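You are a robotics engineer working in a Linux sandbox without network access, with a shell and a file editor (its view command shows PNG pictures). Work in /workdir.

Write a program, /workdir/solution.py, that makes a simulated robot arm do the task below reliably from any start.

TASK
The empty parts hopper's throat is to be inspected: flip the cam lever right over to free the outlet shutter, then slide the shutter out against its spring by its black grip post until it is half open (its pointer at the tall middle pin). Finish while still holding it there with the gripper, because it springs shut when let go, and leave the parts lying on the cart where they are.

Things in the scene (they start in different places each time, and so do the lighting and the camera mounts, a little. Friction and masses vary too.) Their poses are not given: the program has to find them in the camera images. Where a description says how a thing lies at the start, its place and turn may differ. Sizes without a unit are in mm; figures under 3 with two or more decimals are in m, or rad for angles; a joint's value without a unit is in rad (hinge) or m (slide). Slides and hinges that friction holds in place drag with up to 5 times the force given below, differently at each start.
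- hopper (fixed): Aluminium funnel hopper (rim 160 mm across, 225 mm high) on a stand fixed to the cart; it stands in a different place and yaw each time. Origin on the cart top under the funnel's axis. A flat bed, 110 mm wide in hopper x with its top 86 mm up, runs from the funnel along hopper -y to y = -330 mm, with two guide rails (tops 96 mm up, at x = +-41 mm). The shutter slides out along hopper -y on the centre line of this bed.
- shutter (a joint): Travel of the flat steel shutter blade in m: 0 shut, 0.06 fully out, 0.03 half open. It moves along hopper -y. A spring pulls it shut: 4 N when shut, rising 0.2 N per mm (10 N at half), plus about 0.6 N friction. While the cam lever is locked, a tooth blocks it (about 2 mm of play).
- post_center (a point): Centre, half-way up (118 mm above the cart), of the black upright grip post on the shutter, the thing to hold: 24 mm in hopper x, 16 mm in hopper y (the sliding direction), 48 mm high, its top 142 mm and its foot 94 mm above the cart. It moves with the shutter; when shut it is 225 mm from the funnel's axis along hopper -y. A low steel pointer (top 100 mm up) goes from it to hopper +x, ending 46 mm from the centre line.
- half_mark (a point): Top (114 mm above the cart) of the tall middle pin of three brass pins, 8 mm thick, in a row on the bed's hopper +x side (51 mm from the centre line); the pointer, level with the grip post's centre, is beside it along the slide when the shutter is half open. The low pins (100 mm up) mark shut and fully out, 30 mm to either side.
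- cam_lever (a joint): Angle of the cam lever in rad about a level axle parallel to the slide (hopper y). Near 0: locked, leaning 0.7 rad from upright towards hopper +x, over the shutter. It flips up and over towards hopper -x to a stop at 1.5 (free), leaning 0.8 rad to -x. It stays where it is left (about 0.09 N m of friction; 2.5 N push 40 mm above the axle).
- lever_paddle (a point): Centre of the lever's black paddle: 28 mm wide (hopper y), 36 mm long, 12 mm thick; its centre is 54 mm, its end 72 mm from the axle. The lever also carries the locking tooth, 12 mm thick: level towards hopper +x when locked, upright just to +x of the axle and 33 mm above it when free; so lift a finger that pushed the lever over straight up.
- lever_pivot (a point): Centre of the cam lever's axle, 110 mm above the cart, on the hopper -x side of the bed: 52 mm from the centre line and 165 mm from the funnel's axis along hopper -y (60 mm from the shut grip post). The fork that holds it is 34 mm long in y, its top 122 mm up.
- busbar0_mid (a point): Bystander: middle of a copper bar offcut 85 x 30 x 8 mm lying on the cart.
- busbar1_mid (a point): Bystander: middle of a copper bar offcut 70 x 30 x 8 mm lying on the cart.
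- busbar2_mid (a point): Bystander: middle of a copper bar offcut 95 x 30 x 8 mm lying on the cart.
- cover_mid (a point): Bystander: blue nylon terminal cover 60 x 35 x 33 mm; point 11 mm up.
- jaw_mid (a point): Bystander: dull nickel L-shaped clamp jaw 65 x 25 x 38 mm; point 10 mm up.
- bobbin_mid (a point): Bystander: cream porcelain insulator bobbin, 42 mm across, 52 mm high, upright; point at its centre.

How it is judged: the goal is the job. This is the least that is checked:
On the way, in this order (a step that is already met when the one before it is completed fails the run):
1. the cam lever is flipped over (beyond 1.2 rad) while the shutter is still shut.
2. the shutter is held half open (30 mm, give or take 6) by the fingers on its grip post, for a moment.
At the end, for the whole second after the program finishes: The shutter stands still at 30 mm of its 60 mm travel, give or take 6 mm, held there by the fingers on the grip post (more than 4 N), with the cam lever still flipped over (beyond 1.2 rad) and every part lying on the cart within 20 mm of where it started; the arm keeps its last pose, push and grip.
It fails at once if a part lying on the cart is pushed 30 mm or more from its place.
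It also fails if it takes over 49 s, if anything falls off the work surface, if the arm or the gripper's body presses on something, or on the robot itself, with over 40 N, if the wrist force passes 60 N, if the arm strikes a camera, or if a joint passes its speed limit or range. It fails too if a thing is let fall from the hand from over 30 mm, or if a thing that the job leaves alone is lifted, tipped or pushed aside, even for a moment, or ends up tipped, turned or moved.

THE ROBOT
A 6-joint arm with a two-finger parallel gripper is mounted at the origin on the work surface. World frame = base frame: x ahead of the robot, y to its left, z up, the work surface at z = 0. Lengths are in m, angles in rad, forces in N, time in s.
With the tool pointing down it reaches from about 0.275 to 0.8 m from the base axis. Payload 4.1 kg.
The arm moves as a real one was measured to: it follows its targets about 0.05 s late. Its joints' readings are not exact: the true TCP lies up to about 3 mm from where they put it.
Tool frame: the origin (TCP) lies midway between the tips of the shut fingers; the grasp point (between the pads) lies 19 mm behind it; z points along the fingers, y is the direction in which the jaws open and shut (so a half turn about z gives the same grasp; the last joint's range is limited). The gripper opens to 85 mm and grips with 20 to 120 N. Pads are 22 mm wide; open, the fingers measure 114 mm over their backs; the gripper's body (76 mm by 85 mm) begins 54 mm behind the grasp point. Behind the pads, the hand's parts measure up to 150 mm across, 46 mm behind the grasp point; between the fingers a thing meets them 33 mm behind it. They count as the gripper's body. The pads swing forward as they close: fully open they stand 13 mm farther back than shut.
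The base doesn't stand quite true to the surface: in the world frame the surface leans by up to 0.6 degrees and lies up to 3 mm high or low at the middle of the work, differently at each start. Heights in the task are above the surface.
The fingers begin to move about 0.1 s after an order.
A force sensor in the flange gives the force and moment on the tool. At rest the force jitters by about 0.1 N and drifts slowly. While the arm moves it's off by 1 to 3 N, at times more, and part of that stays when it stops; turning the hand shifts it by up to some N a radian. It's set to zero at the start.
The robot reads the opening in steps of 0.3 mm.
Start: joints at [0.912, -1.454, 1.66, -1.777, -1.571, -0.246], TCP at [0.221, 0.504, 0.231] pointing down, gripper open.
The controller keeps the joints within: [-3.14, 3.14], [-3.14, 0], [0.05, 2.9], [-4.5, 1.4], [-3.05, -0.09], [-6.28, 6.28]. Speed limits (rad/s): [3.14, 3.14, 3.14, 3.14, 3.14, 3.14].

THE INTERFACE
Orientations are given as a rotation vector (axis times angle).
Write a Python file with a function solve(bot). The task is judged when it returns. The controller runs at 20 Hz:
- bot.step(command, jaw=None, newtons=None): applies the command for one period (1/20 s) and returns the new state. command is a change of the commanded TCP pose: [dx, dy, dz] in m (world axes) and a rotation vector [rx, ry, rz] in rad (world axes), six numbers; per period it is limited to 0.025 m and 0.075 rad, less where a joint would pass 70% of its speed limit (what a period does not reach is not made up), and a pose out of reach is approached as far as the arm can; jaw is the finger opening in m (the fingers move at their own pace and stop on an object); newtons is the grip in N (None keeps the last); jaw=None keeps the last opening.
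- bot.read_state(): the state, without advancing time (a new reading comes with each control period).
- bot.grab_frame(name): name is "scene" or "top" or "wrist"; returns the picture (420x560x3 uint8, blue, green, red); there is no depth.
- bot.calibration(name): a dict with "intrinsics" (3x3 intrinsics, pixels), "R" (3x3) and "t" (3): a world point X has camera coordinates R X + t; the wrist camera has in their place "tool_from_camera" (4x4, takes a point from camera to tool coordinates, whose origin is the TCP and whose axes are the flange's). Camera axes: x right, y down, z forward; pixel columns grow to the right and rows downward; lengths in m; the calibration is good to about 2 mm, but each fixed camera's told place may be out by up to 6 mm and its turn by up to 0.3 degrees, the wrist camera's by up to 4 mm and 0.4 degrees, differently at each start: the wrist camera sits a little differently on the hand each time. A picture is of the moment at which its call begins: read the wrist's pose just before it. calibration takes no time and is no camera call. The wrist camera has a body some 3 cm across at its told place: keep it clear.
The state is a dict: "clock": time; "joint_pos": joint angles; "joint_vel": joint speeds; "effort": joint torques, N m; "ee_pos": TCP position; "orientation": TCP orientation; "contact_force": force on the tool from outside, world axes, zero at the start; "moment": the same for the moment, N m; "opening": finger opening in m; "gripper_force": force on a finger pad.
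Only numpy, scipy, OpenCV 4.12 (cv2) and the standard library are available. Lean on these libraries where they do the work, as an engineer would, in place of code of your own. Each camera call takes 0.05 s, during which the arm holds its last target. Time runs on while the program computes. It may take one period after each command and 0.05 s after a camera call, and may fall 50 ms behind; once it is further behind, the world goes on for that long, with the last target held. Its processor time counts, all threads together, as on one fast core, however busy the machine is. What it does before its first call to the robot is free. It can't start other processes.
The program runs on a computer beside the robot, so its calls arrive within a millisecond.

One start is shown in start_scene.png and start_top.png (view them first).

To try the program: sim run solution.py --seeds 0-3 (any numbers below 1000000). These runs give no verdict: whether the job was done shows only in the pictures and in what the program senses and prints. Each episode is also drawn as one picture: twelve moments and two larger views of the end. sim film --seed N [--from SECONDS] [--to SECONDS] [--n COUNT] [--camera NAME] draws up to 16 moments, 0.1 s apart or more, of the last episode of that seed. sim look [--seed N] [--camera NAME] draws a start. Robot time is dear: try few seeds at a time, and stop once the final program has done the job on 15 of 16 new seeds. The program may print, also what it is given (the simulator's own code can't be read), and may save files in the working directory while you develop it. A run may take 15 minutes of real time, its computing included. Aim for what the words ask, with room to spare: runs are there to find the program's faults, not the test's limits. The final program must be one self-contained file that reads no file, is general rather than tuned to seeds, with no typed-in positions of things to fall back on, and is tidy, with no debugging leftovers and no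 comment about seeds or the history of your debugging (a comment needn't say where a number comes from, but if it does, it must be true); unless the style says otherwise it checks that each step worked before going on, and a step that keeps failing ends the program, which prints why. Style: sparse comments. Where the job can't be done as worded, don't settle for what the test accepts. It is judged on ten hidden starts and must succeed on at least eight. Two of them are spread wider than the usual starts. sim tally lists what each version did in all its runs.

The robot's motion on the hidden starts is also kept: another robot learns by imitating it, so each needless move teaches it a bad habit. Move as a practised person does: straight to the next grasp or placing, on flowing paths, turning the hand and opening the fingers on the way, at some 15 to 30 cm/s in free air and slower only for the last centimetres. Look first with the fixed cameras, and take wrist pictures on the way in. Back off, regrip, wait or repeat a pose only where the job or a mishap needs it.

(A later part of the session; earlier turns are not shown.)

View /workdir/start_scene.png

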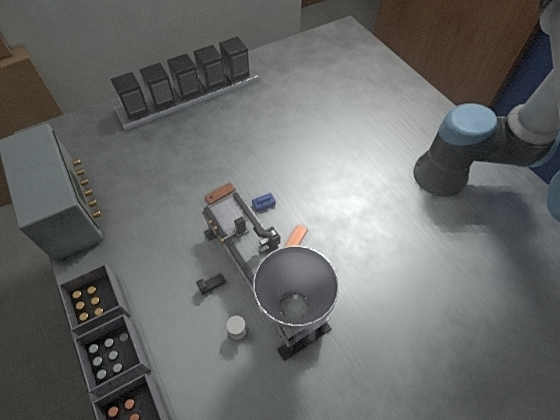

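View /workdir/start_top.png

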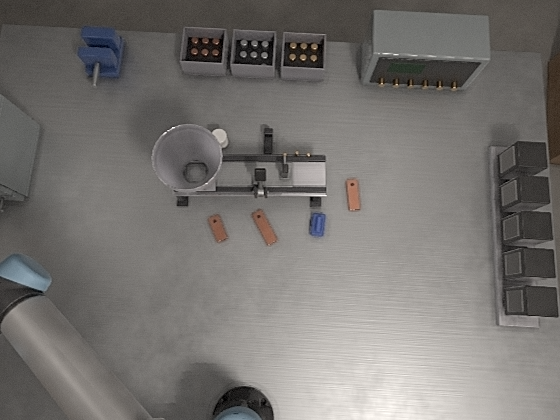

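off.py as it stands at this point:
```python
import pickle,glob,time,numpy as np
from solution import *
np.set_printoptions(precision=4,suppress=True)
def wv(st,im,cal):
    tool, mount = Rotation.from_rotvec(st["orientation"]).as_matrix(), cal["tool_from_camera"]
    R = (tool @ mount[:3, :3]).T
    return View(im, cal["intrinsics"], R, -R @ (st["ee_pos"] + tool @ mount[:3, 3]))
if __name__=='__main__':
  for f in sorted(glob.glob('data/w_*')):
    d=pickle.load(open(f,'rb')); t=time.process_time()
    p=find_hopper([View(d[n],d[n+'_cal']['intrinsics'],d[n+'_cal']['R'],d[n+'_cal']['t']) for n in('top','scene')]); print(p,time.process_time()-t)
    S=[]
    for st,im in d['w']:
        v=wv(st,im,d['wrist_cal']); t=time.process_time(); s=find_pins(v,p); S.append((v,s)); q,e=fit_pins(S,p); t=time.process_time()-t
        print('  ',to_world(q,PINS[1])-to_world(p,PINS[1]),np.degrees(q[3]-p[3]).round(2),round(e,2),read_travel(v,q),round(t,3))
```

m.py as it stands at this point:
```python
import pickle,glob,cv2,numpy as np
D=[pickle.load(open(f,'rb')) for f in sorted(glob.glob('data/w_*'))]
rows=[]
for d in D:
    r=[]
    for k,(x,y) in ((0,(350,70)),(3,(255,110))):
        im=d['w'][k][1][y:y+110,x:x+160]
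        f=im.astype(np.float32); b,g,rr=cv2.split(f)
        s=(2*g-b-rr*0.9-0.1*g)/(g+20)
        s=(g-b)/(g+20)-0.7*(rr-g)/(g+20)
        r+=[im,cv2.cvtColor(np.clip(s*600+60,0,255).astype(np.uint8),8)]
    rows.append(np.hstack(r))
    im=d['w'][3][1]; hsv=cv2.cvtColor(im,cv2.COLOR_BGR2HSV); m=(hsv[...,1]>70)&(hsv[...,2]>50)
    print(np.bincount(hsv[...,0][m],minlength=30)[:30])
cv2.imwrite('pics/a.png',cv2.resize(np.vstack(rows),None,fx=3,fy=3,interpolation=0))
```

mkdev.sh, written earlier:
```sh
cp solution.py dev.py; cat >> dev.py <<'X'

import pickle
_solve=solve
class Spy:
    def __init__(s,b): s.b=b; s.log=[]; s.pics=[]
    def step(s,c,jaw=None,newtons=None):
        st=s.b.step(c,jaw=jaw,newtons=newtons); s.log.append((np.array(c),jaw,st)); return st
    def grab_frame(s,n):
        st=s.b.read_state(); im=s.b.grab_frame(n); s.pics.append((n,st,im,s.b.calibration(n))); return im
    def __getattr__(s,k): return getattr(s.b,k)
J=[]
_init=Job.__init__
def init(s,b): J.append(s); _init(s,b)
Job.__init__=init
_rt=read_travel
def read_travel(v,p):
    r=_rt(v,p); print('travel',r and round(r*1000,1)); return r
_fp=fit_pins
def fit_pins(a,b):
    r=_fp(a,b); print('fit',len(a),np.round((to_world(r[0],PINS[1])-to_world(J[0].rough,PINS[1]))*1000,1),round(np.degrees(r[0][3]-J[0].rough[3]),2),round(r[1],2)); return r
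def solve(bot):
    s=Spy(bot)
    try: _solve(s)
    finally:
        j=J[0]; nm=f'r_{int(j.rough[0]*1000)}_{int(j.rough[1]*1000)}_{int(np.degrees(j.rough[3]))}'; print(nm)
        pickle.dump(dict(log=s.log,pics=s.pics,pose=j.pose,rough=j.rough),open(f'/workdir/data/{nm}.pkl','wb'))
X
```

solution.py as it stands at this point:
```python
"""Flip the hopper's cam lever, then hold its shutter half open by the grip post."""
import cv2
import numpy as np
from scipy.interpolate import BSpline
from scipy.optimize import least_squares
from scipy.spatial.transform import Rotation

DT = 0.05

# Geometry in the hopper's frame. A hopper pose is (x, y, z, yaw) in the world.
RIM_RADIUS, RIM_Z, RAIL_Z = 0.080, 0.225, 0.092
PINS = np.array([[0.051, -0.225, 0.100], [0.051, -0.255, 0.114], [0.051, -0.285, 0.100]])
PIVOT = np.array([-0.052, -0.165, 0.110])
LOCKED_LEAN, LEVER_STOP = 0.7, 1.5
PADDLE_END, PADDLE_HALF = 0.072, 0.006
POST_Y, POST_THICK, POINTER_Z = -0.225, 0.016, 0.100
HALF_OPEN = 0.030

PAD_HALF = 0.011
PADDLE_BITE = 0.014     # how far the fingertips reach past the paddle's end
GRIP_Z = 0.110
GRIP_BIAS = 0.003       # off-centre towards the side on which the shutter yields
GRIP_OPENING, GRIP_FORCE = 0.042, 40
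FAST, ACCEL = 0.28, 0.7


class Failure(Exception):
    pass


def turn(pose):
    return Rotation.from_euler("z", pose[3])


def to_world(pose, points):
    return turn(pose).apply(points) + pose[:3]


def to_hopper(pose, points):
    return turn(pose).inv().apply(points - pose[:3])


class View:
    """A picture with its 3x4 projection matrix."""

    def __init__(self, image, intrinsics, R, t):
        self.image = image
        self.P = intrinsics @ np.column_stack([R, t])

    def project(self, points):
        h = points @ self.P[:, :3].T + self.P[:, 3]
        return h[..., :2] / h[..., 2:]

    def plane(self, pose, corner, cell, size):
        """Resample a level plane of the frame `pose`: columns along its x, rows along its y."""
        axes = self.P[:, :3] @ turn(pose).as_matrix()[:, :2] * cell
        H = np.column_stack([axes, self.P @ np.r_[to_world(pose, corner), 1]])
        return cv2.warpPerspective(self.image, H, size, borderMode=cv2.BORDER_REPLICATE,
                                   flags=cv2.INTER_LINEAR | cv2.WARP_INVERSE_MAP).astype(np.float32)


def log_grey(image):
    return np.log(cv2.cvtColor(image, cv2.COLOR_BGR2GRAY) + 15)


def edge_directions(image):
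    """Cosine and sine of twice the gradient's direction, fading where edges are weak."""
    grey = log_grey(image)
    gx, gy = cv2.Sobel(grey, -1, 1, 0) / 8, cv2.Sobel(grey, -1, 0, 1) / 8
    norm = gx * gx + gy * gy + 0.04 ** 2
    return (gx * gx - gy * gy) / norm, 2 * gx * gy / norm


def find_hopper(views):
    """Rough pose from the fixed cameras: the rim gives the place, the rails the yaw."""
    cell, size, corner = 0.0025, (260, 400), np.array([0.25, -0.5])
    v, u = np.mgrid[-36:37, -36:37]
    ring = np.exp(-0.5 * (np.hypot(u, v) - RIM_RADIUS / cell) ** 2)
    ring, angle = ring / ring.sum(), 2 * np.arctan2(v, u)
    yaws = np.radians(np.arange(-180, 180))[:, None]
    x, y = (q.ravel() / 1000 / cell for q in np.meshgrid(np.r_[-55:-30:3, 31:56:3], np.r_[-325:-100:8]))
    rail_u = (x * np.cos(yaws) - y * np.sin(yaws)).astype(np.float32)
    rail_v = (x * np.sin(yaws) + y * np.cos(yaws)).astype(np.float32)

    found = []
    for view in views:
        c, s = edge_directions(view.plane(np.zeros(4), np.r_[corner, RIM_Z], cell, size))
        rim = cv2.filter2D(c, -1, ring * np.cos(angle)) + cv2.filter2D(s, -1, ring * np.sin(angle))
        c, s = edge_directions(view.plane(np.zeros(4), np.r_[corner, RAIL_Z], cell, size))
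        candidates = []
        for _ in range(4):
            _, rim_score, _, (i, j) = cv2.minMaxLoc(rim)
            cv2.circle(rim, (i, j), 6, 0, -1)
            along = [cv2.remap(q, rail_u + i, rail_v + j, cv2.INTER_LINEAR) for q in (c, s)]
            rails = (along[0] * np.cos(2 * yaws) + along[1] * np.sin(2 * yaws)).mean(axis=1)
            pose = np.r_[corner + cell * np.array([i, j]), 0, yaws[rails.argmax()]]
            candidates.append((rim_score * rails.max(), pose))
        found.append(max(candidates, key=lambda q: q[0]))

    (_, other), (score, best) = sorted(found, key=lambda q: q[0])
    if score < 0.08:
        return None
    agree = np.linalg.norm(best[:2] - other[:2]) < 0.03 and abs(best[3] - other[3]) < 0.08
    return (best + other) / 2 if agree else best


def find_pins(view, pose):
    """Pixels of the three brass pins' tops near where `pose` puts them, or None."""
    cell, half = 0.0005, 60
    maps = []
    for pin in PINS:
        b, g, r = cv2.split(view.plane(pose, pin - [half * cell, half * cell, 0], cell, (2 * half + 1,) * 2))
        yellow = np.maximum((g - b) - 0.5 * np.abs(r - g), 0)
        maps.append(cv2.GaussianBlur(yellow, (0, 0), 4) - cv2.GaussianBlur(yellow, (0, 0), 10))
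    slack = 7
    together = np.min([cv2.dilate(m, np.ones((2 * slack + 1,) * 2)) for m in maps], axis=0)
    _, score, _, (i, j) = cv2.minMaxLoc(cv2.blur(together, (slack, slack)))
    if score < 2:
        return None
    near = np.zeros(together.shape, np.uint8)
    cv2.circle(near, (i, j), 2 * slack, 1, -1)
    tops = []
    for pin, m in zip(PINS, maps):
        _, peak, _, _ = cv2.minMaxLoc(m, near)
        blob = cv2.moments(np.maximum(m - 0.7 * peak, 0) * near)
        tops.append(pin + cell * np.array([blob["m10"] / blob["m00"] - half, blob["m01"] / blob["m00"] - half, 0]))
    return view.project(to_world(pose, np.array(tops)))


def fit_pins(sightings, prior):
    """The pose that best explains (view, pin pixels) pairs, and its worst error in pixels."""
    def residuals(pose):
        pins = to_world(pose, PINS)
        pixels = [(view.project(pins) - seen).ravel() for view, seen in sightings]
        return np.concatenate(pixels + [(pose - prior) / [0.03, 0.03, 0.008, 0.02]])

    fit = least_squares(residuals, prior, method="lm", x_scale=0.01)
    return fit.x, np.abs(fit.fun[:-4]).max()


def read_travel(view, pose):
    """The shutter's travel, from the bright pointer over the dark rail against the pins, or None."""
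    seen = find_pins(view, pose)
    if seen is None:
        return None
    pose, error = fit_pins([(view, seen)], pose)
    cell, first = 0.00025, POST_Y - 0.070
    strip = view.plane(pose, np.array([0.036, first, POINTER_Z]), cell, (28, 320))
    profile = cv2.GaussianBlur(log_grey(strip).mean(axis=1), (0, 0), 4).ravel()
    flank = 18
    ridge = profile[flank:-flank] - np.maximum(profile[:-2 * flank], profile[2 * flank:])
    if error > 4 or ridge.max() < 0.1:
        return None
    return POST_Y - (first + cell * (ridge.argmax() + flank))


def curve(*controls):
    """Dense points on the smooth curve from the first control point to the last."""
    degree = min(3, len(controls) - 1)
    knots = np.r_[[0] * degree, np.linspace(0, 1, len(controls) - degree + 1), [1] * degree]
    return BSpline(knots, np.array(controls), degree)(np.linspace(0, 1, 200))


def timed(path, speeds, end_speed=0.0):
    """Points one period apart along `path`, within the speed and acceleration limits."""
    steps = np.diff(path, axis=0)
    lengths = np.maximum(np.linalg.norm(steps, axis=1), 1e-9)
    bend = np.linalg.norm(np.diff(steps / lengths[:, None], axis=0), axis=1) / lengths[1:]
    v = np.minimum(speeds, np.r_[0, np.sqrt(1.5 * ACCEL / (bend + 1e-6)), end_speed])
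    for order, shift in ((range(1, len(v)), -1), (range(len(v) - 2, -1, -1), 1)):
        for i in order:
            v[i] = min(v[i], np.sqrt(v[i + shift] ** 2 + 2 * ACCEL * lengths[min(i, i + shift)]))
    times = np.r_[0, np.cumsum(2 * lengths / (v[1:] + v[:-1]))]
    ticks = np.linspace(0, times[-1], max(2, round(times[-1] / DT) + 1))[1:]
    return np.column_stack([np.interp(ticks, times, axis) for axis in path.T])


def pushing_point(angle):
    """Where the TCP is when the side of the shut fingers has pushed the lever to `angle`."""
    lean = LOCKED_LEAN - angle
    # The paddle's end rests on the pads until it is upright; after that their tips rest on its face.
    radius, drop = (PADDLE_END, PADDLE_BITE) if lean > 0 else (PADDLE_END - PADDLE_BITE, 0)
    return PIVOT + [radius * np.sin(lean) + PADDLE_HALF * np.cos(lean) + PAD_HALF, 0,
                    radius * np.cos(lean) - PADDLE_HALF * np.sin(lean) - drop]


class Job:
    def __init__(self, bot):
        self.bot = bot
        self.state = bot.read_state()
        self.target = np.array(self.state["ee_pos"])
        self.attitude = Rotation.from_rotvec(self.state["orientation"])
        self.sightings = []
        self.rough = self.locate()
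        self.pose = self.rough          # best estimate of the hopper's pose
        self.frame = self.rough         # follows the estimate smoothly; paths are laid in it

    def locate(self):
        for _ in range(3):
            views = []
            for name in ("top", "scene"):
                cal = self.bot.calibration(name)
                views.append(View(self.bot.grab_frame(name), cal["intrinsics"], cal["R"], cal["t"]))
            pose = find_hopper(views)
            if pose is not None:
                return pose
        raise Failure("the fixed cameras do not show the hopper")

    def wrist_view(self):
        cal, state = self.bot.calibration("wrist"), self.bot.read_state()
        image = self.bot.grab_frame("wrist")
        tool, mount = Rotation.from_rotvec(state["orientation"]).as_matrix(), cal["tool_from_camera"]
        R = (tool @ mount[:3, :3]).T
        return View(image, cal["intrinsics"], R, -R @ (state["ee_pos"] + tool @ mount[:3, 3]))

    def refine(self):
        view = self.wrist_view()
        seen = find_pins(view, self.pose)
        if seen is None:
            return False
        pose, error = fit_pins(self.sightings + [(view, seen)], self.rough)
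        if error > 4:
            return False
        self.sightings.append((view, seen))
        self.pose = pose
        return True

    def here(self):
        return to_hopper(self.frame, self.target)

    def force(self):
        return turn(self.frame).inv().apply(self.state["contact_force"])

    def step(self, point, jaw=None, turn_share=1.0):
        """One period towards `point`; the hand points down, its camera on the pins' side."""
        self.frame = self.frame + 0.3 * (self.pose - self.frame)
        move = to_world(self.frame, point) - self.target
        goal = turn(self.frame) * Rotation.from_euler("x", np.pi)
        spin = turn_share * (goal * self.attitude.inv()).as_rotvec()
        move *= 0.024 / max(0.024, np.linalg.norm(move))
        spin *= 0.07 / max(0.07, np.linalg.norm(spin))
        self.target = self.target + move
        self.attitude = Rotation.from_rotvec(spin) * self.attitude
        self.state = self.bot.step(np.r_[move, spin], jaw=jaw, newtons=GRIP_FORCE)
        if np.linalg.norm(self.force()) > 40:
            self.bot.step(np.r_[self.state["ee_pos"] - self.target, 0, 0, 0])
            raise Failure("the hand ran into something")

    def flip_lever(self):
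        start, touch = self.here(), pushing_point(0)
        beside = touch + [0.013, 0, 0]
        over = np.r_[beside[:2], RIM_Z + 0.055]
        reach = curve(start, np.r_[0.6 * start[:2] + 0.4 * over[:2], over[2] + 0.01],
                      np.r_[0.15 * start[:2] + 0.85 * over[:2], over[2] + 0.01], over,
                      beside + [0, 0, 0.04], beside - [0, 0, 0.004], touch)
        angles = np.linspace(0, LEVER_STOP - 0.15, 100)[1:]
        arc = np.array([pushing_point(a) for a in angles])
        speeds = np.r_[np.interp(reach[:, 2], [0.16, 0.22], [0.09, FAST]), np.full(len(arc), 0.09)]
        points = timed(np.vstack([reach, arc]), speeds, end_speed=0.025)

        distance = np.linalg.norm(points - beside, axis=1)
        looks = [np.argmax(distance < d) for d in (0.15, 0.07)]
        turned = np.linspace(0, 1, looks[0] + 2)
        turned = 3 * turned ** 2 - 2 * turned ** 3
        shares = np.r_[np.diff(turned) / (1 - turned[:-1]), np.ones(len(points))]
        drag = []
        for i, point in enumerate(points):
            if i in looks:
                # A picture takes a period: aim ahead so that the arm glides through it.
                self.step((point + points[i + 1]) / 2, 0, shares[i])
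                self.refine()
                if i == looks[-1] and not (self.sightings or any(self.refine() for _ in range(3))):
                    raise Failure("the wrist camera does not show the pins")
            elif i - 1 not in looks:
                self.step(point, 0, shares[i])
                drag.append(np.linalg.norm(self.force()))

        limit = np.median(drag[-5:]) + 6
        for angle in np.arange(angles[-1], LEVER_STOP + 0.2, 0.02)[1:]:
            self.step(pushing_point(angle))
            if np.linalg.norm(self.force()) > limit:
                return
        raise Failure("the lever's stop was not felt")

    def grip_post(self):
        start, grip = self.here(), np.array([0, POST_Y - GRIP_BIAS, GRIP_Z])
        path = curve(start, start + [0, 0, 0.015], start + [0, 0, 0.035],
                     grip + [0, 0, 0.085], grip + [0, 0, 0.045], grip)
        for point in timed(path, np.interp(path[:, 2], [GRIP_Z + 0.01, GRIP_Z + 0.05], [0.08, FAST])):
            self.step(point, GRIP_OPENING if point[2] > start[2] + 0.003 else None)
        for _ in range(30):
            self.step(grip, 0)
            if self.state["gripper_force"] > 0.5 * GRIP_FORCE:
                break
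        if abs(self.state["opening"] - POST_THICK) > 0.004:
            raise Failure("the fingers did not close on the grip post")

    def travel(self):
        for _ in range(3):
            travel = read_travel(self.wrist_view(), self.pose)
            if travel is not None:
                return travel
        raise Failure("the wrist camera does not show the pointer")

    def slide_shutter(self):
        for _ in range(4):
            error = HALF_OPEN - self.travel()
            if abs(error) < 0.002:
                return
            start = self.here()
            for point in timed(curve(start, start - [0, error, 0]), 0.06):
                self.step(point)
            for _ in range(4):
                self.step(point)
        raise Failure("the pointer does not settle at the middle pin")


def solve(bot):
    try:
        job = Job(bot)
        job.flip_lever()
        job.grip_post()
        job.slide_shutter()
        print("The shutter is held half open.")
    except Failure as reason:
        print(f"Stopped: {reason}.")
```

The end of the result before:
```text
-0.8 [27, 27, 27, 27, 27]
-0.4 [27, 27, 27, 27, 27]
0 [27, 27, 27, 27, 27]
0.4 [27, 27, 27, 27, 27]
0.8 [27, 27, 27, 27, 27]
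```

```bash
cd /workdir; python3 - <<'E'
s=open('solution.py').read()
def rep(a,b):
    global s
    assert s.count(a)==1,a
    s=s.replace(a,b)
rep("import BSpline","import BSpline, CubicHermiteSpline")
rep("""    return np.column_stack([np.interp(ticks, times, axis) for axis in path.T])
""","""    along = np.r_[0, np.cumsum(lengths)]
    reached = CubicHermiteSpline(times, along, v)(ticks)
    return np.column_stack([np.interp(reached, along, axis) for axis in path.T])
""")
rep('''def read_travel(view, pose):
    """The shutter's travel, from the bright pointer over the dark rail against the pins, or None."""''',
'''def read_travel(view, pose, expected):
    """The shutter's travel near `expected`, from the bright pointer against the pins, or None."""''')
rep("""    cell, first = 0.00025, POST_Y - 0.070
    strip = view.plane(pose, np.array([0.036, first, POINTER_Z]), cell, (28, 320))
""","""    cell, first = 0.00025, POST_Y - expected - 0.014
    strip = view.plane(pose, np.array([0.036, first, POINTER_Z]), cell, (28, 113))
""")
a=s.index("    def flip_lever(self):")
s=s[:a]+'''    def reach_and_push(self):
        """Glide to the paddle, looking on the way, and swing it nearly to its stop; returns the drag."""
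        start, touch = self.here(), pushing_point(0)
        beside = touch + [0.013, 0, 0]
        over = np.r_[beside[:2], RIM_Z + 0.055]
        cruise = [np.r_[over[:2] + share * (start - over)[:2], over[2] + 0.01] for share in (0.6, 0.15)]
        reach = curve(start, *cruise, over, beside + [0, 0, 0.04], beside - [0, 0, 0.004], touch)
        arc = np.array([pushing_point(a) for a in np.linspace(0, FEEL_FROM, 100)[1:]])
        speeds = np.r_[np.interp(reach[:, 2], [0.16, 0.22], [PUSH, FAST]), np.full(len(arc), PUSH)]
        points = timed(np.vstack([reach, arc]), speeds, end_speed=0.025)

        distance = np.linalg.norm(points - beside, axis=1)
        looks = [np.argmax((distance < d) & (points[:, 2] > RIM_Z - 0.03)) for d in (0.15, 0.07)]
        turned = np.linspace(0, 1, looks[0] + 2)
        turned = 3 * turned ** 2 - 2 * turned ** 3
        shares = np.r_[np.diff(turned) / (1 - turned[:-1]), np.ones(len(points))]
        forces = []
        for i, point in enumerate(points):
            if i in looks:
                # A picture takes a period: aim ahead so that the arm glides through it.
                self.step((point + points[i + 1]) / 2, 0, shares[i])
                self.refine()
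                if i == looks[-1] and not (self.sightings or any(self.refine() for _ in range(3))):
                    raise Failure("the wrist camera does not show the pins")
            elif i - 1 not in looks:
                self.step(point, 0, shares[i])
                forces.append(self.force())
        return np.median(forces[-5:], axis=0)

    def flip_lever(self):
        """True once the lever has been felt to meet its stop."""
        drag = self.reach_and_push()
        lean = LOCKED_LEAN - LEVER_STOP
        face = np.array([np.cos(lean), 0, -np.sin(lean)])
        for angle in np.arange(FEEL_FROM, LEVER_STOP + 0.2, 0.02)[1:]:
            self.step(pushing_point(angle))
            if (self.force() - drag) @ face > STOP_FORCE:
                return True
        self.follow(curve(self.here(), self.here() + [0, 0, 0.04]), FAST)
        return False

    def grip_post(self):
        """Lift straight off, cross to the post and close on it; True if it is between the pads."""
        start = to_hopper(self.frame, self.state["ee_pos"])
        grip = np.array([0, POST_Y - GRIP_BIAS, GRIP_Z])
        path = curve(start, start + [0, 0, 0.015], start + [0, 0, 0.035],
                     grip + [0, 0, 0.085], grip + [0, 0, 0.045], grip)
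        for point in timed(path, np.interp(path[:, 2] - GRIP_Z, [0.01, 0.05], [PUSH, FAST])):
            self.step(point, GRIP_OPENING if point[2] > start[2] + 0.003 else None)
        for _ in range(20):
            self.step(grip, 0)
            if self.state["gripper_force"] > 0.5 * GRIP_FORCE:
                break
        if self.holding():
            return True
        for _ in range(6):
            self.step(grip, GRIP_OPENING)
        self.refine()
        return False

    def holding(self):
        return abs(self.state["opening"] - POST_THICK) < 0.004 and self.state["gripper_force"] > 4

    def travel(self):
        """The shutter's travel by its pointer, or else by where the hand holds the post."""
        by_hand = POST_Y - to_hopper(self.pose, self.state["ee_pos"])[1]
        by_pointer = read_travel(self.wrist_view(), self.pose, by_hand)
        if by_pointer is None:
            print("The pointer is not visible; going by the hand's position.")
            return by_hand
        return by_pointer

    def slide_shutter(self):
        """True if the shutter ends up held with its pointer at the middle pin."""
        start = self.here()
        goal = start - [0, HALF_OPEN - self.travel(), 0]
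        self.follow(curve(start, goal), SLIDE)
        for _ in range(4):
            self.step(goal)
        if not self.holding():
            raise Failure("the post slipped from the fingers")
        return abs(self.travel() - HALF_OPEN) < 0.003


def solve(bot):
    try:
        job = Job(bot)
        for action, trouble in ((job.flip_lever, "the lever was not felt to reach its stop"),
                                (job.grip_post, "the fingers did not close on the grip post"),
                                (job.slide_shutter, "the pointer does not settle at the middle pin")):
            if not any(action() for _ in range(TRIES)):
                raise Failure(trouble)
        print("The shutter is held half open.")
    except Failure as reason:
        print(f"Stopped: {reason}.")
'''
rep('''            raise Failure("the hand ran into something")
''','''            raise Failure("the hand ran into something")

    def follow(self, path, speed):
        for point in timed(path, speed):
            self.step(point)
''')
rep("FAST, ACCEL = 0.28, 0.7\n","""FEEL_FROM = 1.35        # lever angle from which the hand creeps on, feeling for the stop
STOP_FORCE, MAX_FORCE = 5, 40
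FAST, PUSH, SLIDE, ACCEL = 0.28, 0.09, 0.06, 0.7
TRIES = 3
""")
rep("self.force()) > 40","self.force()) > MAX_FORCE")
rep("        for _ in range(3):\n            views","        for _ in range(TRIES):\n            views")
rep("self.refine() for _ in range(3)","self.refine() for _ in range(TRIES)")
open('solution.py','w').write(s)
m=open('mkdev.sh').read().replace("read_travel(v,p)","read_travel(v,p,e)").replace("_rt(v,p);","_rt(v,p,e);").replace("round(r*1000,1))","round(r*1000,1),'hand',round(e*1000,1))")
m=m.replace("def fit_pins(a,b):\n    r=_fp(a,b); print(","def fit_pins(a,b):\n    r=_fp(a,b)\n    if b is J[0].rough: print(").replace("round(r[1],2)); return r","round(r[1],2))\n    return r")
m=m.replace("def solve(bot):","""_fl=Job.flip_lever
def fl(s):
    r=_fl(s); q=to_hopper(s.pose,s.state['ee_pos']); A=np.linspace(1,1.8,81)
    print('flip',r,A[np.argmin([np.linalg.norm(pushing_point(a)-q) for a in A])].round(2)); return r
Job.flip_lever=fl
def solve(bot):""")
open('mkdev.sh','w').write(m)
E
sh mkdev.sh; sim run dev.py --seeds 2-7
```

```text
seed 2: ran (8.7 s, 0.05 s of it while the program computed)
  peaks (forces smoothed over 0.04 s; joint_speed as a share of its limit): {'wrist_N': 15.82, 'joint_speed': 0.29}
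  printed:
    fit 1 [-6.2 -2.8 -1.6] 0.4 0.36
    fit 2 [-6.2 -1.1  0.5] 0.62 1.52
    flip True 1.55
    travel 1.7 hand 2.7
    travel 29.3 hand 30.3
    The shutter is held half open.
    r_528_137_-4
seed 3: ran (8.55 s, 0.05 s of it while the program computed)
  peaks (forces smoothed over 0.04 s; joint_speed as a share of its limit): {'wrist_N': 15.24, 'joint_speed': 0.29}
  printed:
    fit 1 [-2.5  2.5 -2.2] 0.08 0.36
    fit 2 [-2.6  2.1 -2.7] 0.17 0.33
    flip True 1.56
    travel 3.2 hand 2.7
    travel 29.4 hand 29.1
    The shutter is held half open.
    r_448_166_23
seed 4: ran (8.5 s, 0.05 s of it while the program computed)
  peaks (forces smoothed over 0.04 s; joint_speed as a share of its limit): {'wrist_N': 11.31, 'joint_speed': 0.27}
  printed:
    fit 1 [ 2.6  3.4 -1.4] 0.32 0.36
    fit 2 [ 2.4  3.1 -1.5] 0.53 0.47
    flip True 1.5
    travel 2.6 hand 2.6
    travel 29.4 hand 29.4
    The shutter is held half open.
    r_593_204_-6
seed 5: ran (8.6 s, 0.05 s of it while the program computed)
  peaks (forces smoothed over 0.04 s; joint_speed as a share of its limit): {'wrist_N': 21.39, 'joint_speed': 0.29}
  printed:
    fit 1 [ 0.9  3.6 -2.9] 0.05 0.28
    fit 2 [ 0.8  3.1 -3.8] 0.13 0.33
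    flip True 1.55
    travel 2.6 hand 2.6
    travel 29.4 hand 29.4
    The shutter is held half open.
    r_496_165_7
seed 6: ran (8.55 s)
  peaks (forces smoothed over 0.04 s; joint_speed as a share of its limit): {'wrist_N': 16.49, 'joint_speed': 0.28}
  printed:
    fit 1 [-0.5 -0.6  0.2] 0.18 0.24
    fit 2 [-1.   0.1  2. ] 0.28 0.55
    flip True 1.53
    travel 4.2 hand 2.7
    travel 29.3 hand 28.1
    The shutter is held half open.
    r_498_138_23
seed 7: ran (8.81 s, 0.06 s of it while the program computed)
  peaks (forces smoothed over 0.04 s; joint_speed as a share of its limit): {'wrist_N': 10.08, 'joint_speed': 0.27}
  printed:
    fit 1 [ 4.1  4.7 -0.2] 0.34 0.27
    fit 2 [4.  4.7 0.2] 0.51 0.41
    flip True 1.52
    travel 1.4 hand 2.6
    travel 29.2 hand 30.5
    The shutter is held half open.
    r_663_138_-17
seed 2 drawn, picture: /workdir/pics/film_20_2.png
seed 3 drawn, picture: /workdir/pics/film_20_3.png
seed 4 drawn, picture: /workdir/pics/film_20_4.png
seed 5 drawn, picture: /workdir/pics/film_20_5.png
seed 6 drawn, picture: /workdir/pics/film_20_6.png
seed 7 drawn, picture: /workdir/pics/film_20_7.png
6 run
```

```bash
cd /workdir; cat > st.py <<'E'
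from off import *
rng=np.random.default_rng(0)
def deg(im,g,t): return np.clip(im*g*np.array(t)+rng.normal(0,2.5,im.shape),0,255).astype(np.uint8)
for f in sorted(glob.glob('data/r_*')):
    d=pickle.load(open(f,'rb')); P=d['pics']; out=[]
    for g,t in ((1,(1,1,1)),(.4,(1,1,1)),(1.7,(1,1,1)),(1,(1.15,1,.87)),(1,(.85,1,1.15))):
        p=find_hopper([View(deg(im,g,t),c['intrinsics'],c['R'],c['t']) for n,s,im,c in P[:2]])
        if p is None: out.append('NOHOP'); continue
        S=[]
        for n,s,im,c in P[2:4]:
            v=wv(s,deg(im,g,t),c); x=find_pins(v,p)
            if x is not None: S.append((v,x))
        if not S: out.append('NOPIN'); continue
        q,e=fit_pins(S,p); n,s,im,c=P[-1]; tr=read_travel(wv(s,deg(im,g,t),c),q,.026)
        out.append(f"{len(S)}/{np.linalg.norm(to_world(q,PIVOT)-to_world(d['pose'],PIVOT))*1000:.1f}/{tr and round(tr*1000,1)}")
    print(f,out)
E
python3 st.py; cat solution.py | sed -n 1,32p
```

```text
data/r_448_166_23.pkl ['2/0.3/29.5', '2/3.4/29.5', '2/0.5/29.5', '2/0.8/29.5', '2/1.1/29.5']
data/r_496_165_7.pkl ['2/0.1/29.5', '2/0.5/29.3', '2/1.1/30.0', '2/0.4/29.3', '2/1.0/29.5']
data/r_498_138_23.pkl ['2/0.2/29.3', '2/0.3/29.3', '2/0.7/29.0', '2/0.4/29.3', '2/0.6/29.3']
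data/r_528_137_-4.pkl ['2/0.7/29.5', '2/1.9/29.5', '2/0.8/29.5', '2/1.2/29.3', '2/0.7/29.5']
data/r_593_204_-6.pkl ['2/0.4/29.5', '2/1.3/29.5', '2/0.3/29.5', '2/0.3/29.5', '2/0.3/29.5']
data/r_606_70_-16.pkl ['2/0.2/29.5', '2/0.7/29.5', '2/1.4/29.5', '2/0.2/29.5', '2/0.8/29.5']
data/r_645_231_-3.pkl ['2/0.8/29.0', '2/1.7/29.0', '2/0.5/29.3', '2/0.2/29.3', '2/0.8/29.3']
data/r_663_138_-17.pkl ['2/0.4/29.3', '2/1.2/29.3', '2/1.0/29.0', '2/0.5/29.0', '2/0.2/29.5']
"""Flip the hopper's cam lever, then hold its shutter half open by the grip post."""
import cv2
import numpy as np
from scipy.interpolate import BSpline, CubicHermiteSpline
from scipy.optimize import least_squares
from scipy.spatial.transform import Rotation

DT = 0.05

# Geometry in the hopper's frame. A hopper pose is (x, y, z, yaw) in the world.
RIM_RADIUS, RIM_Z, RAIL_Z = 0.080, 0.225, 0.092
PINS = np.array([[0.051, -0.225, 0.100], [0.051, -0.255, 0.114], [0.051, -0.285, 0.100]])
PIVOT = np.array([-0.052, -0.165, 0.110])
LOCKED_LEAN, LEVER_STOP = 0.7, 1.5
PADDLE_END, PADDLE_HALF = 0.072, 0.006
POST_Y, POST_THICK, POINTER_Z = -0.225, 0.016, 0.100
HALF_OPEN = 0.030

PAD_HALF = 0.011
PADDLE_BITE = 0.014     # how far the fingertips reach past the paddle's end
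GRIP_Z = 0.110
GRIP_BIAS = 0.003       # off-centre towards the side on which the shutter yields
GRIP_OPENING, GRIP_FORCE = 0.042, 40
FEEL_FROM = 1.35        # lever angle from which the hand creeps on, feeling for the stop
STOP_FORCE, MAX_FORCE = 5, 40
FAST, PUSH, SLIDE, ACCEL = 0.28, 0.09, 0.06, 0.7
TRIES = 3


class Failure(Exception):
    pass
```

```bash
cd /workdir; sim run solution.py --seeds 100-107
```

```text
seed 100: ran (8.85 s)
  peaks (forces smoothed over 0.04 s; joint_speed as a share of its limit): {'wrist_N': 10.39, 'joint_speed': 0.28}
  printed:
    The shutter is held half open.
seed 101: ran (8.85 s)
  peaks (forces smoothed over 0.04 s; joint_speed as a share of its limit): {'wrist_N': 15.78, 'joint_speed': 0.28}
  printed:
    The shutter is held half open.
seed 102: ran (8.75 s)
  peaks (forces smoothed over 0.04 s; joint_speed as a share of its limit): {'wrist_N': 19.45, 'joint_speed': 0.3}
  printed:
    The shutter is held half open.
seed 103: ran (8.95 s)
  peaks (forces smoothed over 0.04 s; joint_speed as a share of its limit): {'wrist_N': 12.15, 'joint_speed': 0.26}
  printed:
    The shutter is held half open.
seed 104: ran (8.75 s)
  peaks (forces smoothed over 0.04 s; joint_speed as a share of its limit): {'wrist_N': 14.61, 'joint_speed': 0.27}
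  printed:
    The shutter is held half open.
seed 105: ran (8.6 s)
  peaks (forces smoothed over 0.04 s; joint_speed as a share of its limit): {'wrist_N': 17.23, 'joint_speed': 0.27}
  printed:
    The shutter is held half open.
seed 106: ran (8.9 s)
  peaks (forces smoothed over 0.04 s; joint_speed as a share of its limit): {'wrist_N': 11.79, 'joint_speed': 0.26}
  printed:
    The shutter is held half open.
seed 107: ran (8.55 s)
  peaks (forces smoothed over 0.04 s; joint_speed as a share of its limit): {'wrist_N': 20.5, 'joint_speed': 0.27}
  printed:
    The shutter is held half open.
seed 100 drawn, picture: /workdir/pics/film_28_100.png
seed 101 drawn, picture: /workdir/pics/film_28_101.png
seed 102 drawn, picture: /workdir/pics/film_28_102.png
seed 103 drawn, picture: /workdir/pics/film_28_103.png
seed 104 drawn, picture: /workdir/pics/film_28_104.png
seed 105 drawn, picture: /workdir/pics/film_28_105.png
seed 106 drawn, picture: /workdir/pics/film_28_106.png
seed 107 drawn, picture: /workdir/pics/film_28_107.png
8 run
```

```bash
cd /workdir; cat > m.py <<'E'
import glob,cv2,sys,numpy as np
F=sorted(glob.glob(sys.argv[1])); T=[]
for f in F:
    im=cv2.imread(f); T.append(np.hstack([im[675:,:600],cv2.resize(im[25:175,60:210],(450,450),interpolation=2)[:, 45:405],cv2.resize(im[475:625,960:1110],(450,450),interpolation=2)[:,45:405]]))
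cv2.imwrite('pics/a.png',np.vstack([np.hstack(T[i:i+2]) for i in range(0,8,2)]))
E
python3 m.py 'pics/film_28_*'
```

View /workdir/pics/a.png

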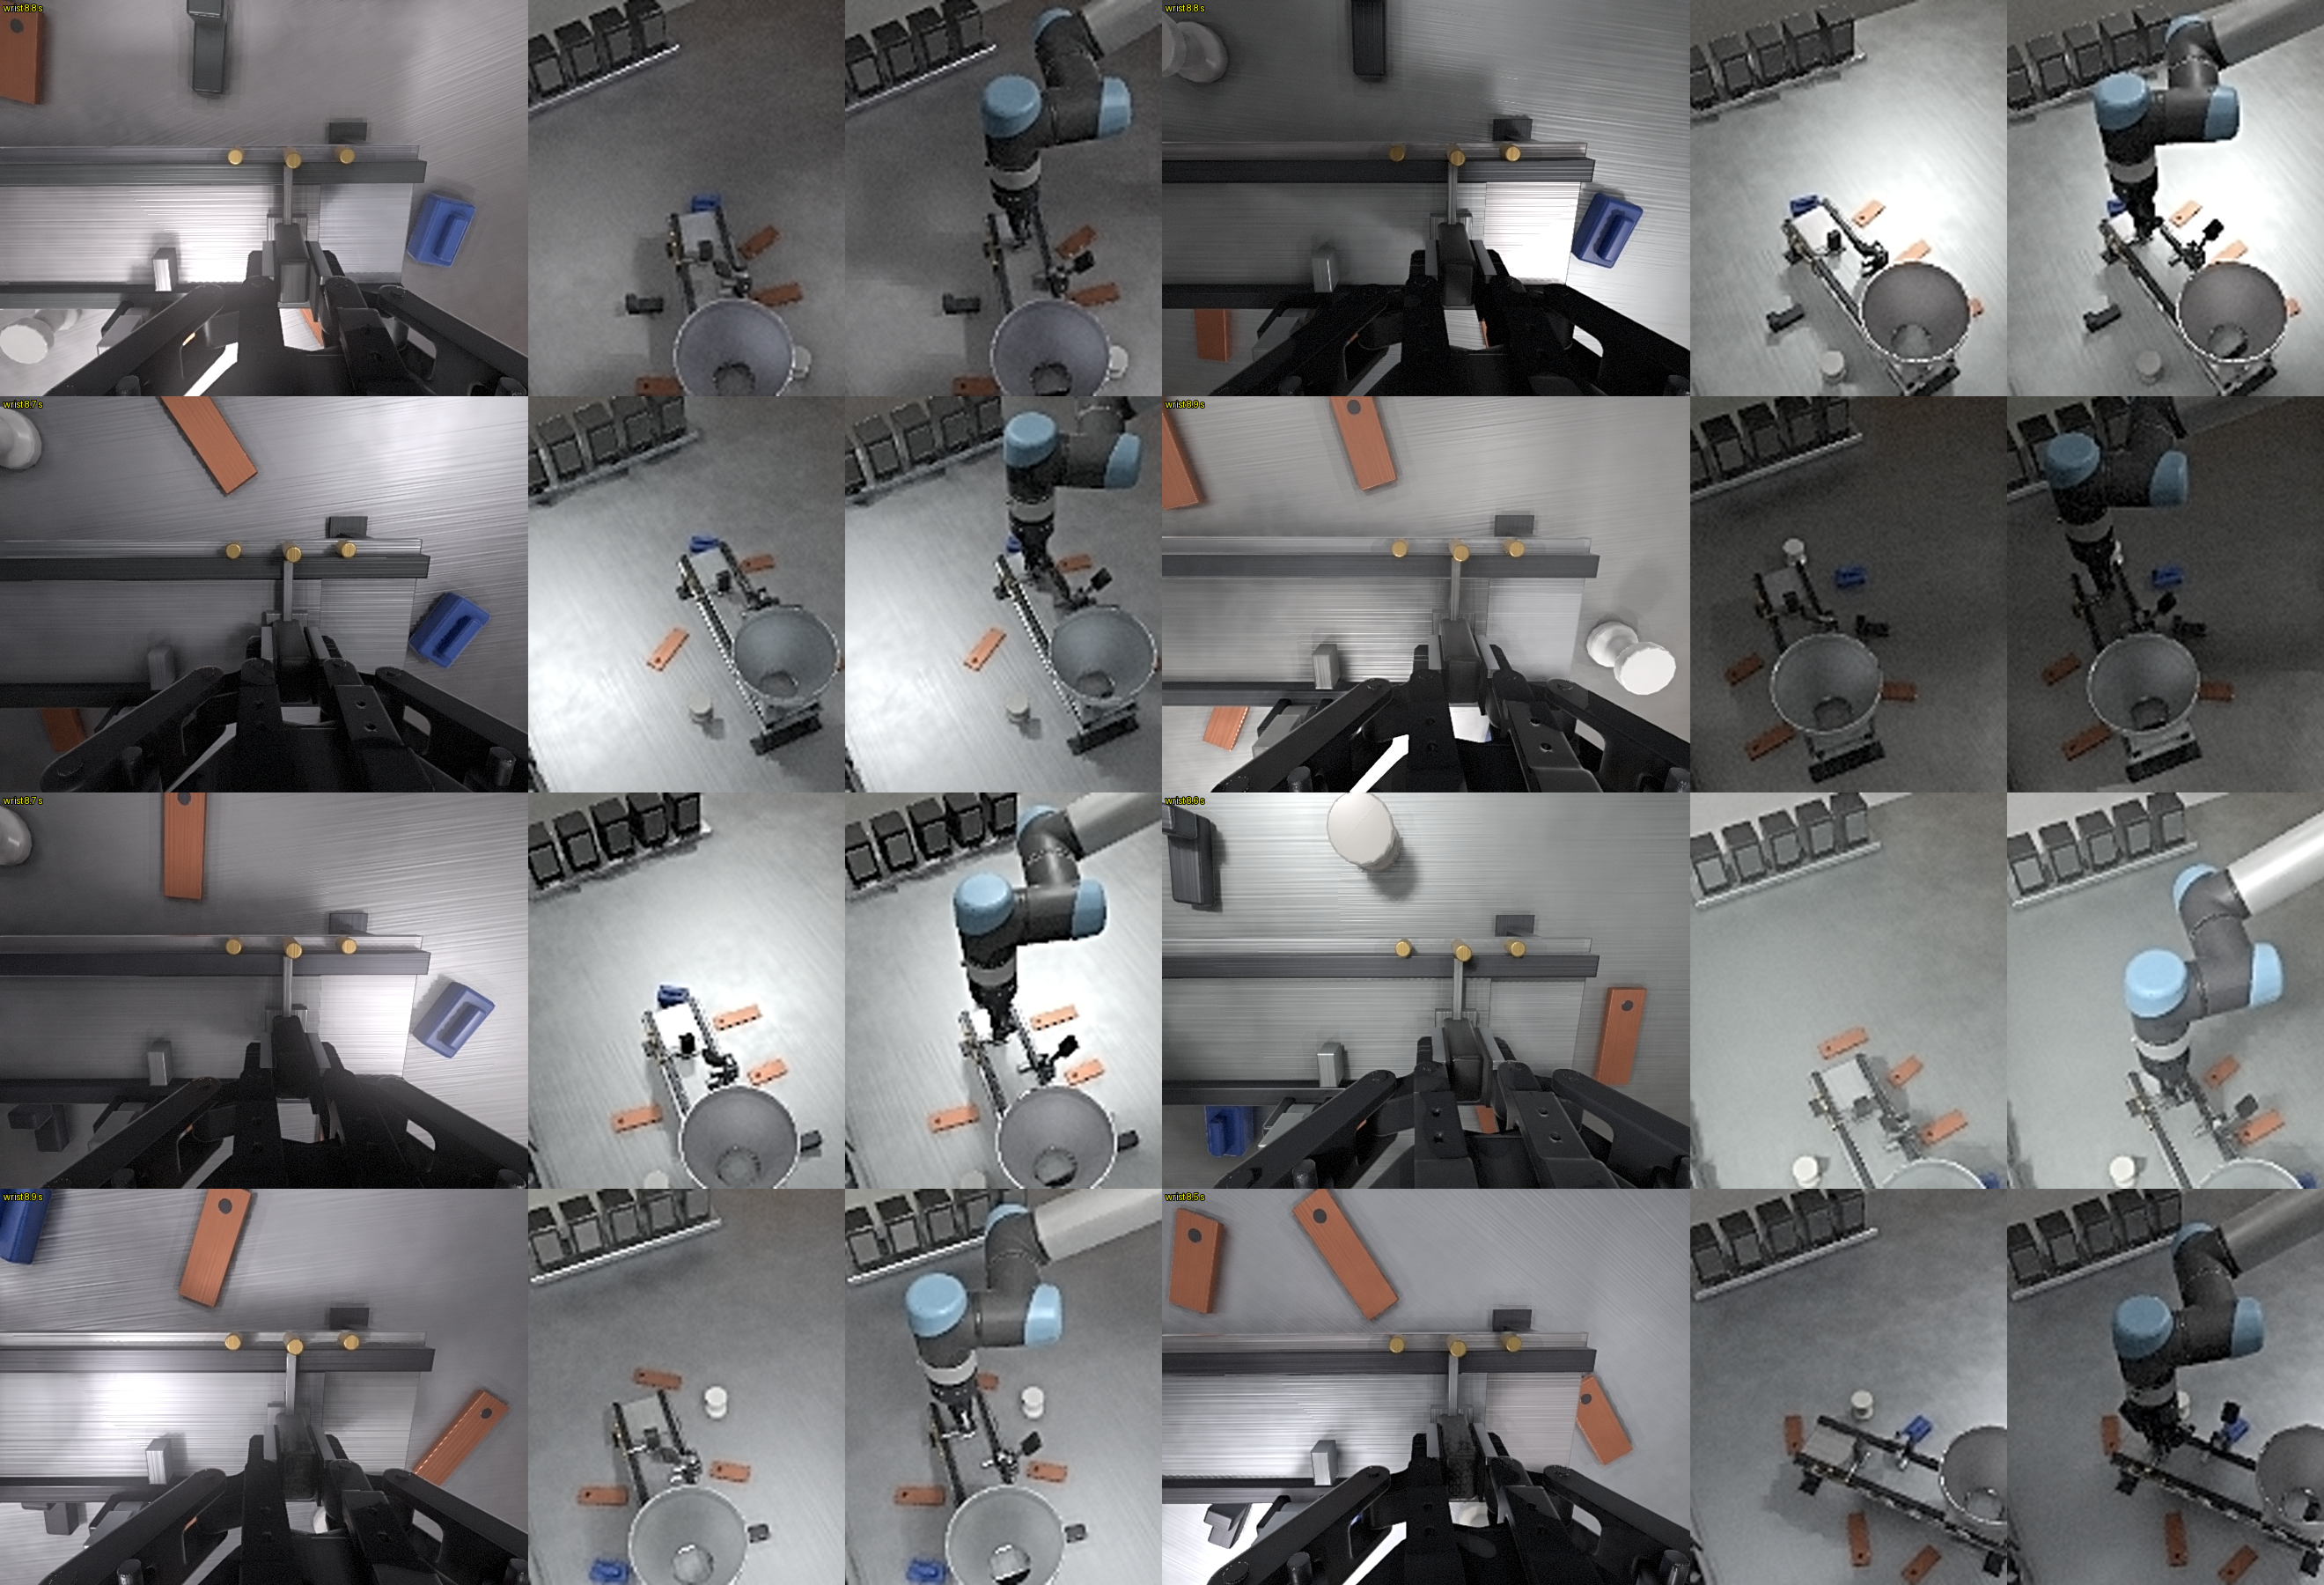

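```bash
cd /workdir; sim run solution.py --seeds 108-115 | grep -v drawn; python3 m.py 'pics/film_36_*'; sim tally
```

View /workdir/pics/a.png

```text
seed 108: ran (8.4 s)
  peaks (forces smoothed over 0.04 s; joint_speed as a share of its limit): {'wrist_N': 12.48, 'joint_speed': 0.29}
  printed:
    The shutter is held half open.
seed 109: ran (8.5 s)
  peaks (forces smoothed over 0.04 s; joint_speed as a share of its limit): {'wrist_N': 18.99, 'joint_speed': 0.29}
  printed:
    The shutter is held half open.
seed 110: ran (8.75 s)
  peaks (forces smoothed over 0.04 s; joint_speed as a share of its limit): {'wrist_N': 11.99, 'joint_speed': 0.28}
  printed:
    The shutter is held half open.
seed 111: ran (8.95 s)
  peaks (forces smoothed over 0.04 s; joint_speed as a share of its limit): {'wrist_N': 16.12, 'joint_speed': 0.29}
  printed:
    The shutter is held half open.
seed 112: ran (8.95 s)
  peaks (forces smoothed over 0.04 s; joint_speed as a share of its limit): {'wrist_N': 13.03, 'joint_speed': 0.28}
  printed:
    The shutter is held half open.
seed 113: ran (8.45 s)
  peaks (forces smoothed over 0.04 s; joint_speed as a share of its limit): {'wrist_N': 17.0, 'joint_speed': 0.28}
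  printed:
    The shutter is held half open.
seed 114: ran (9.0 s)
  peaks (forces smoothed over 0.04 s; joint_speed as a share of its limit): {'wrist_N': 13.4, 'joint_speed': 0.27}
  printed:
    The shutter is held half open.
seed 115: ran (9.0 s)
  peaks (forces smoothed over 0.04 s; joint_speed as a share of its limit): {'wrist_N': 16.39, 'joint_speed': 0.27}
  printed:
    The shutter is held half open.
8 run
version 1, cap.py: 8 runs, on seeds 0-7; peak wrist force 0 N, highest fall 0 mm, largest shift of a thing to be left alone 0 mm
version 2, cap2.py: 4 runs, on seeds 0-3; peak wrist force 2 N, highest fall 0 mm, largest shift of a thing to be left alone 0 mm
version 3, dev.py: 2 runs, on seeds 0-1; peak wrist force 18 N, highest fall 0 mm, largest shift of a thing to be left alone 0 mm
version 4, dev.py: 6 runs, on seeds 2-7; peak wrist force 21 N, highest fall 0 mm, largest shift of a thing to be left alone 0 mm
version 5, solution.py as it stands: 16 runs, on seeds 100-115; peak wrist force 20 N, highest fall 0 mm, largest shift of a thing to be left alone 0 mm
```

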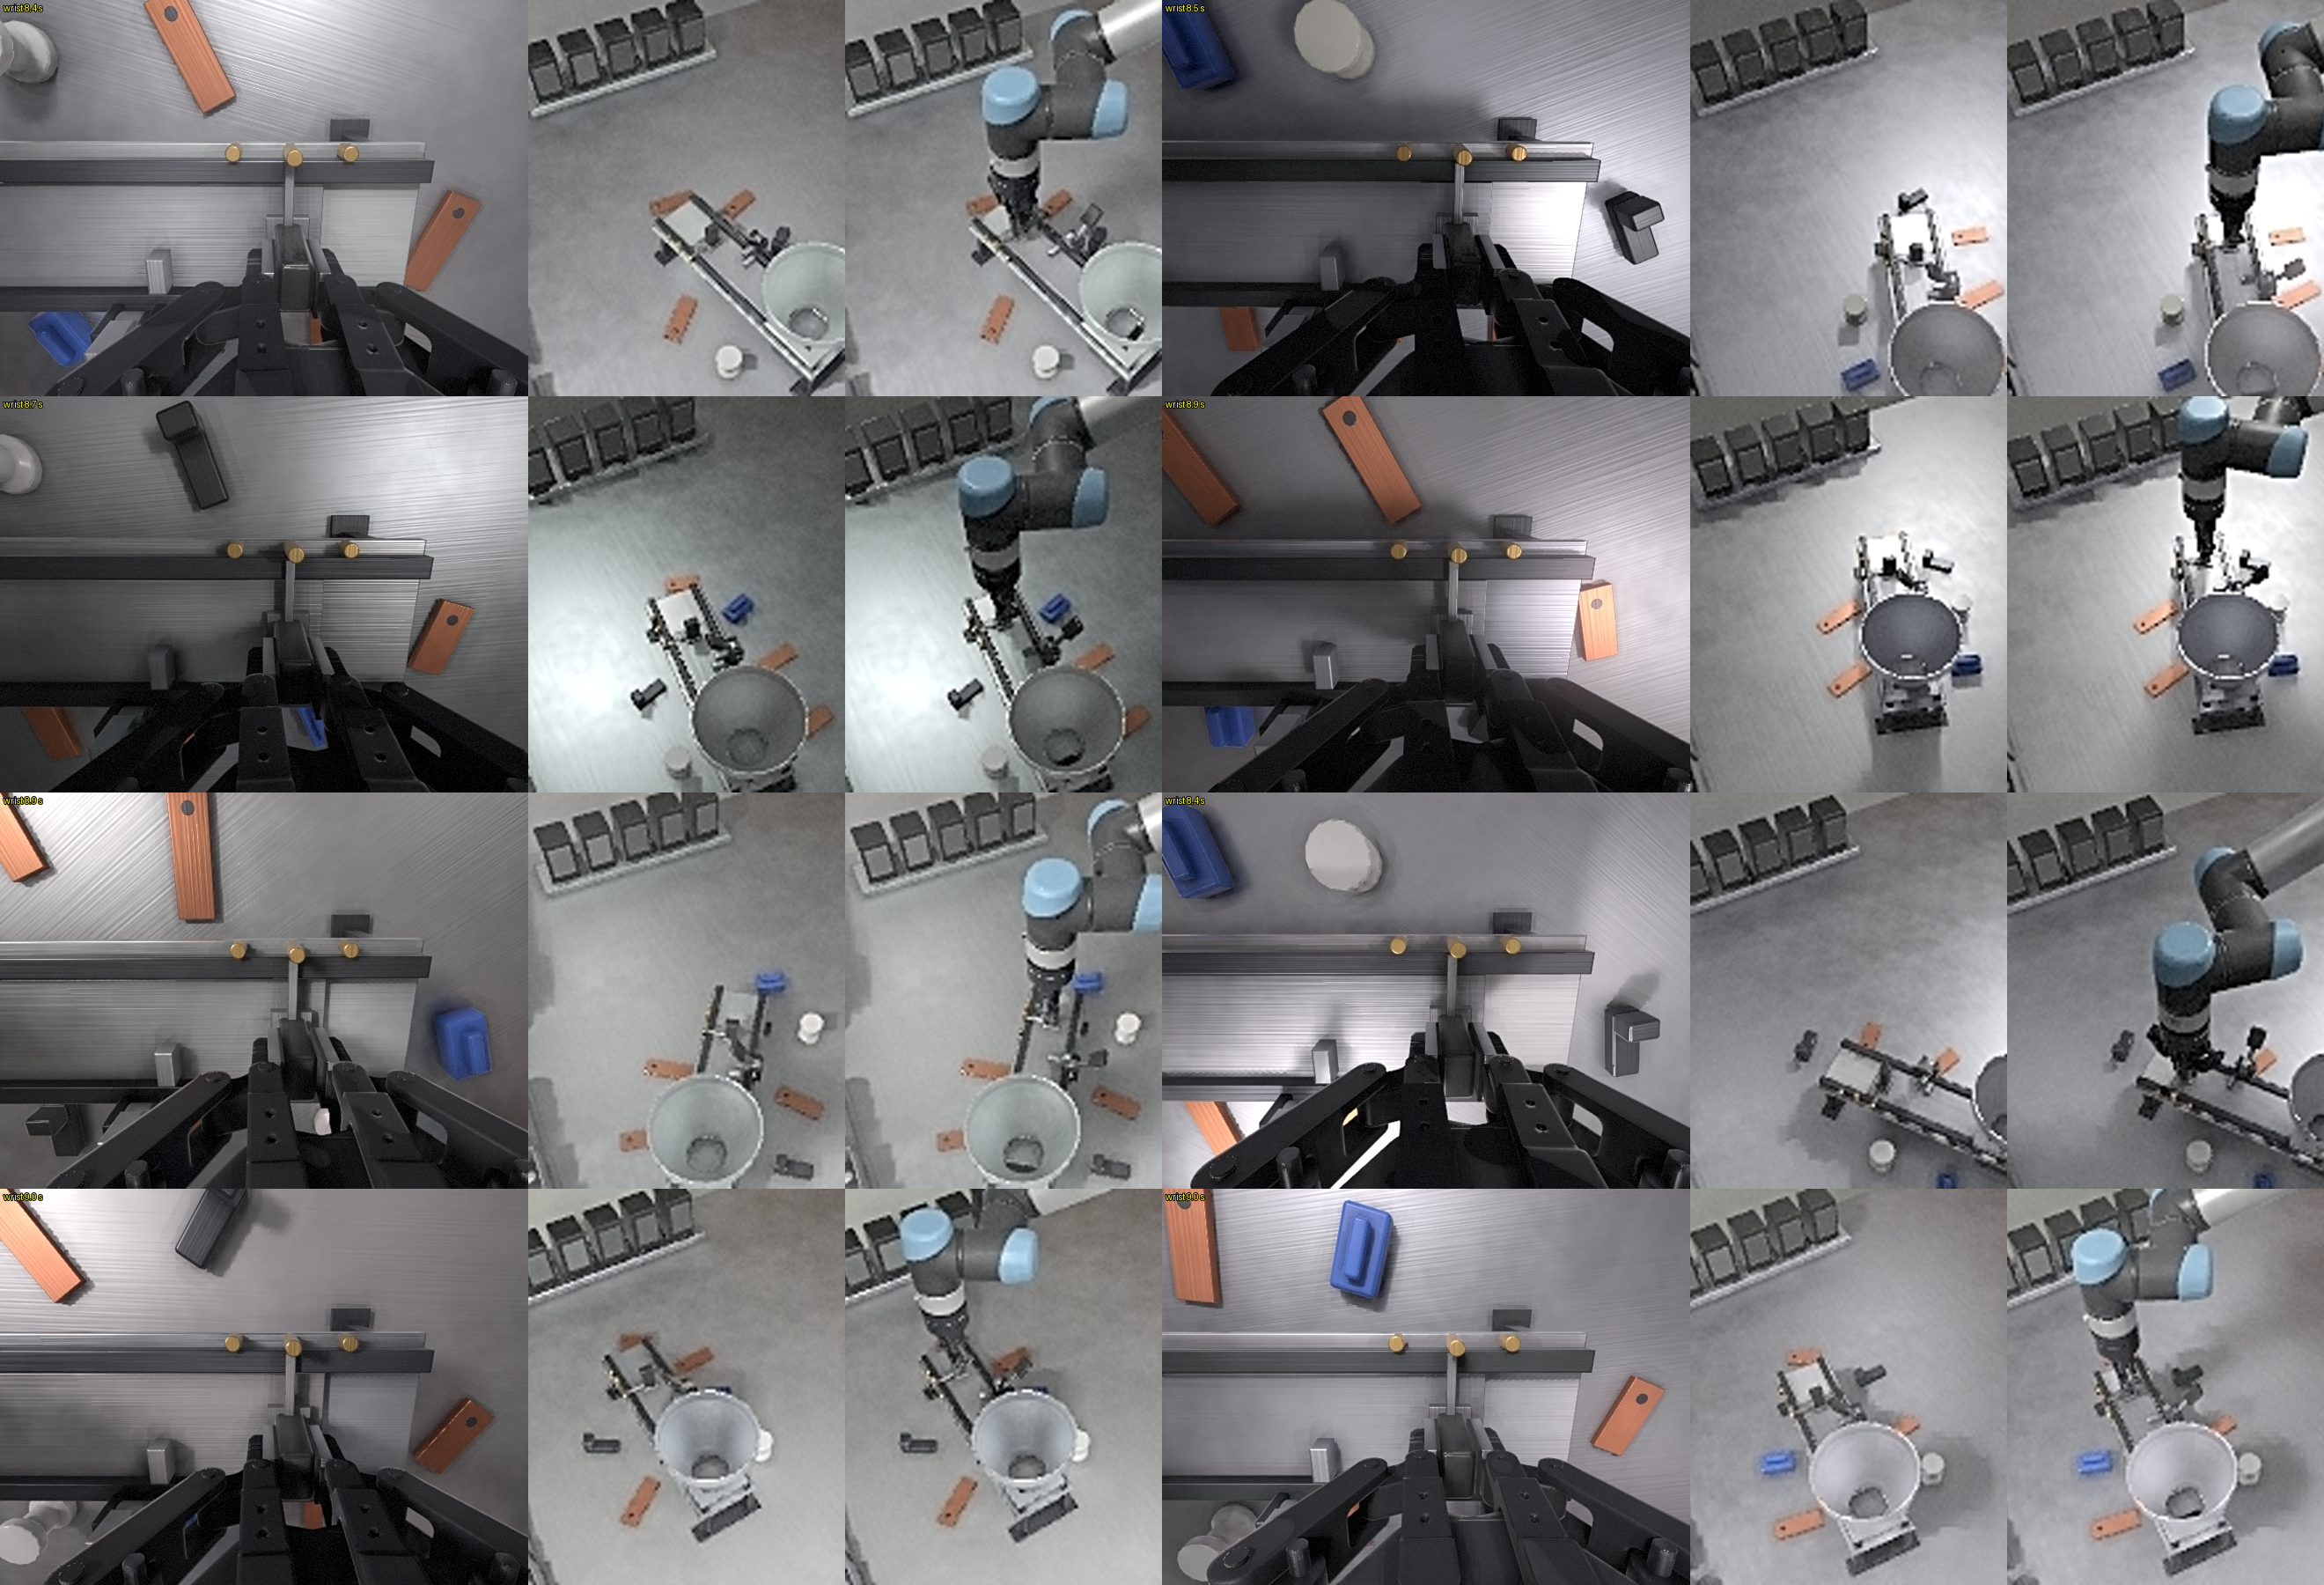

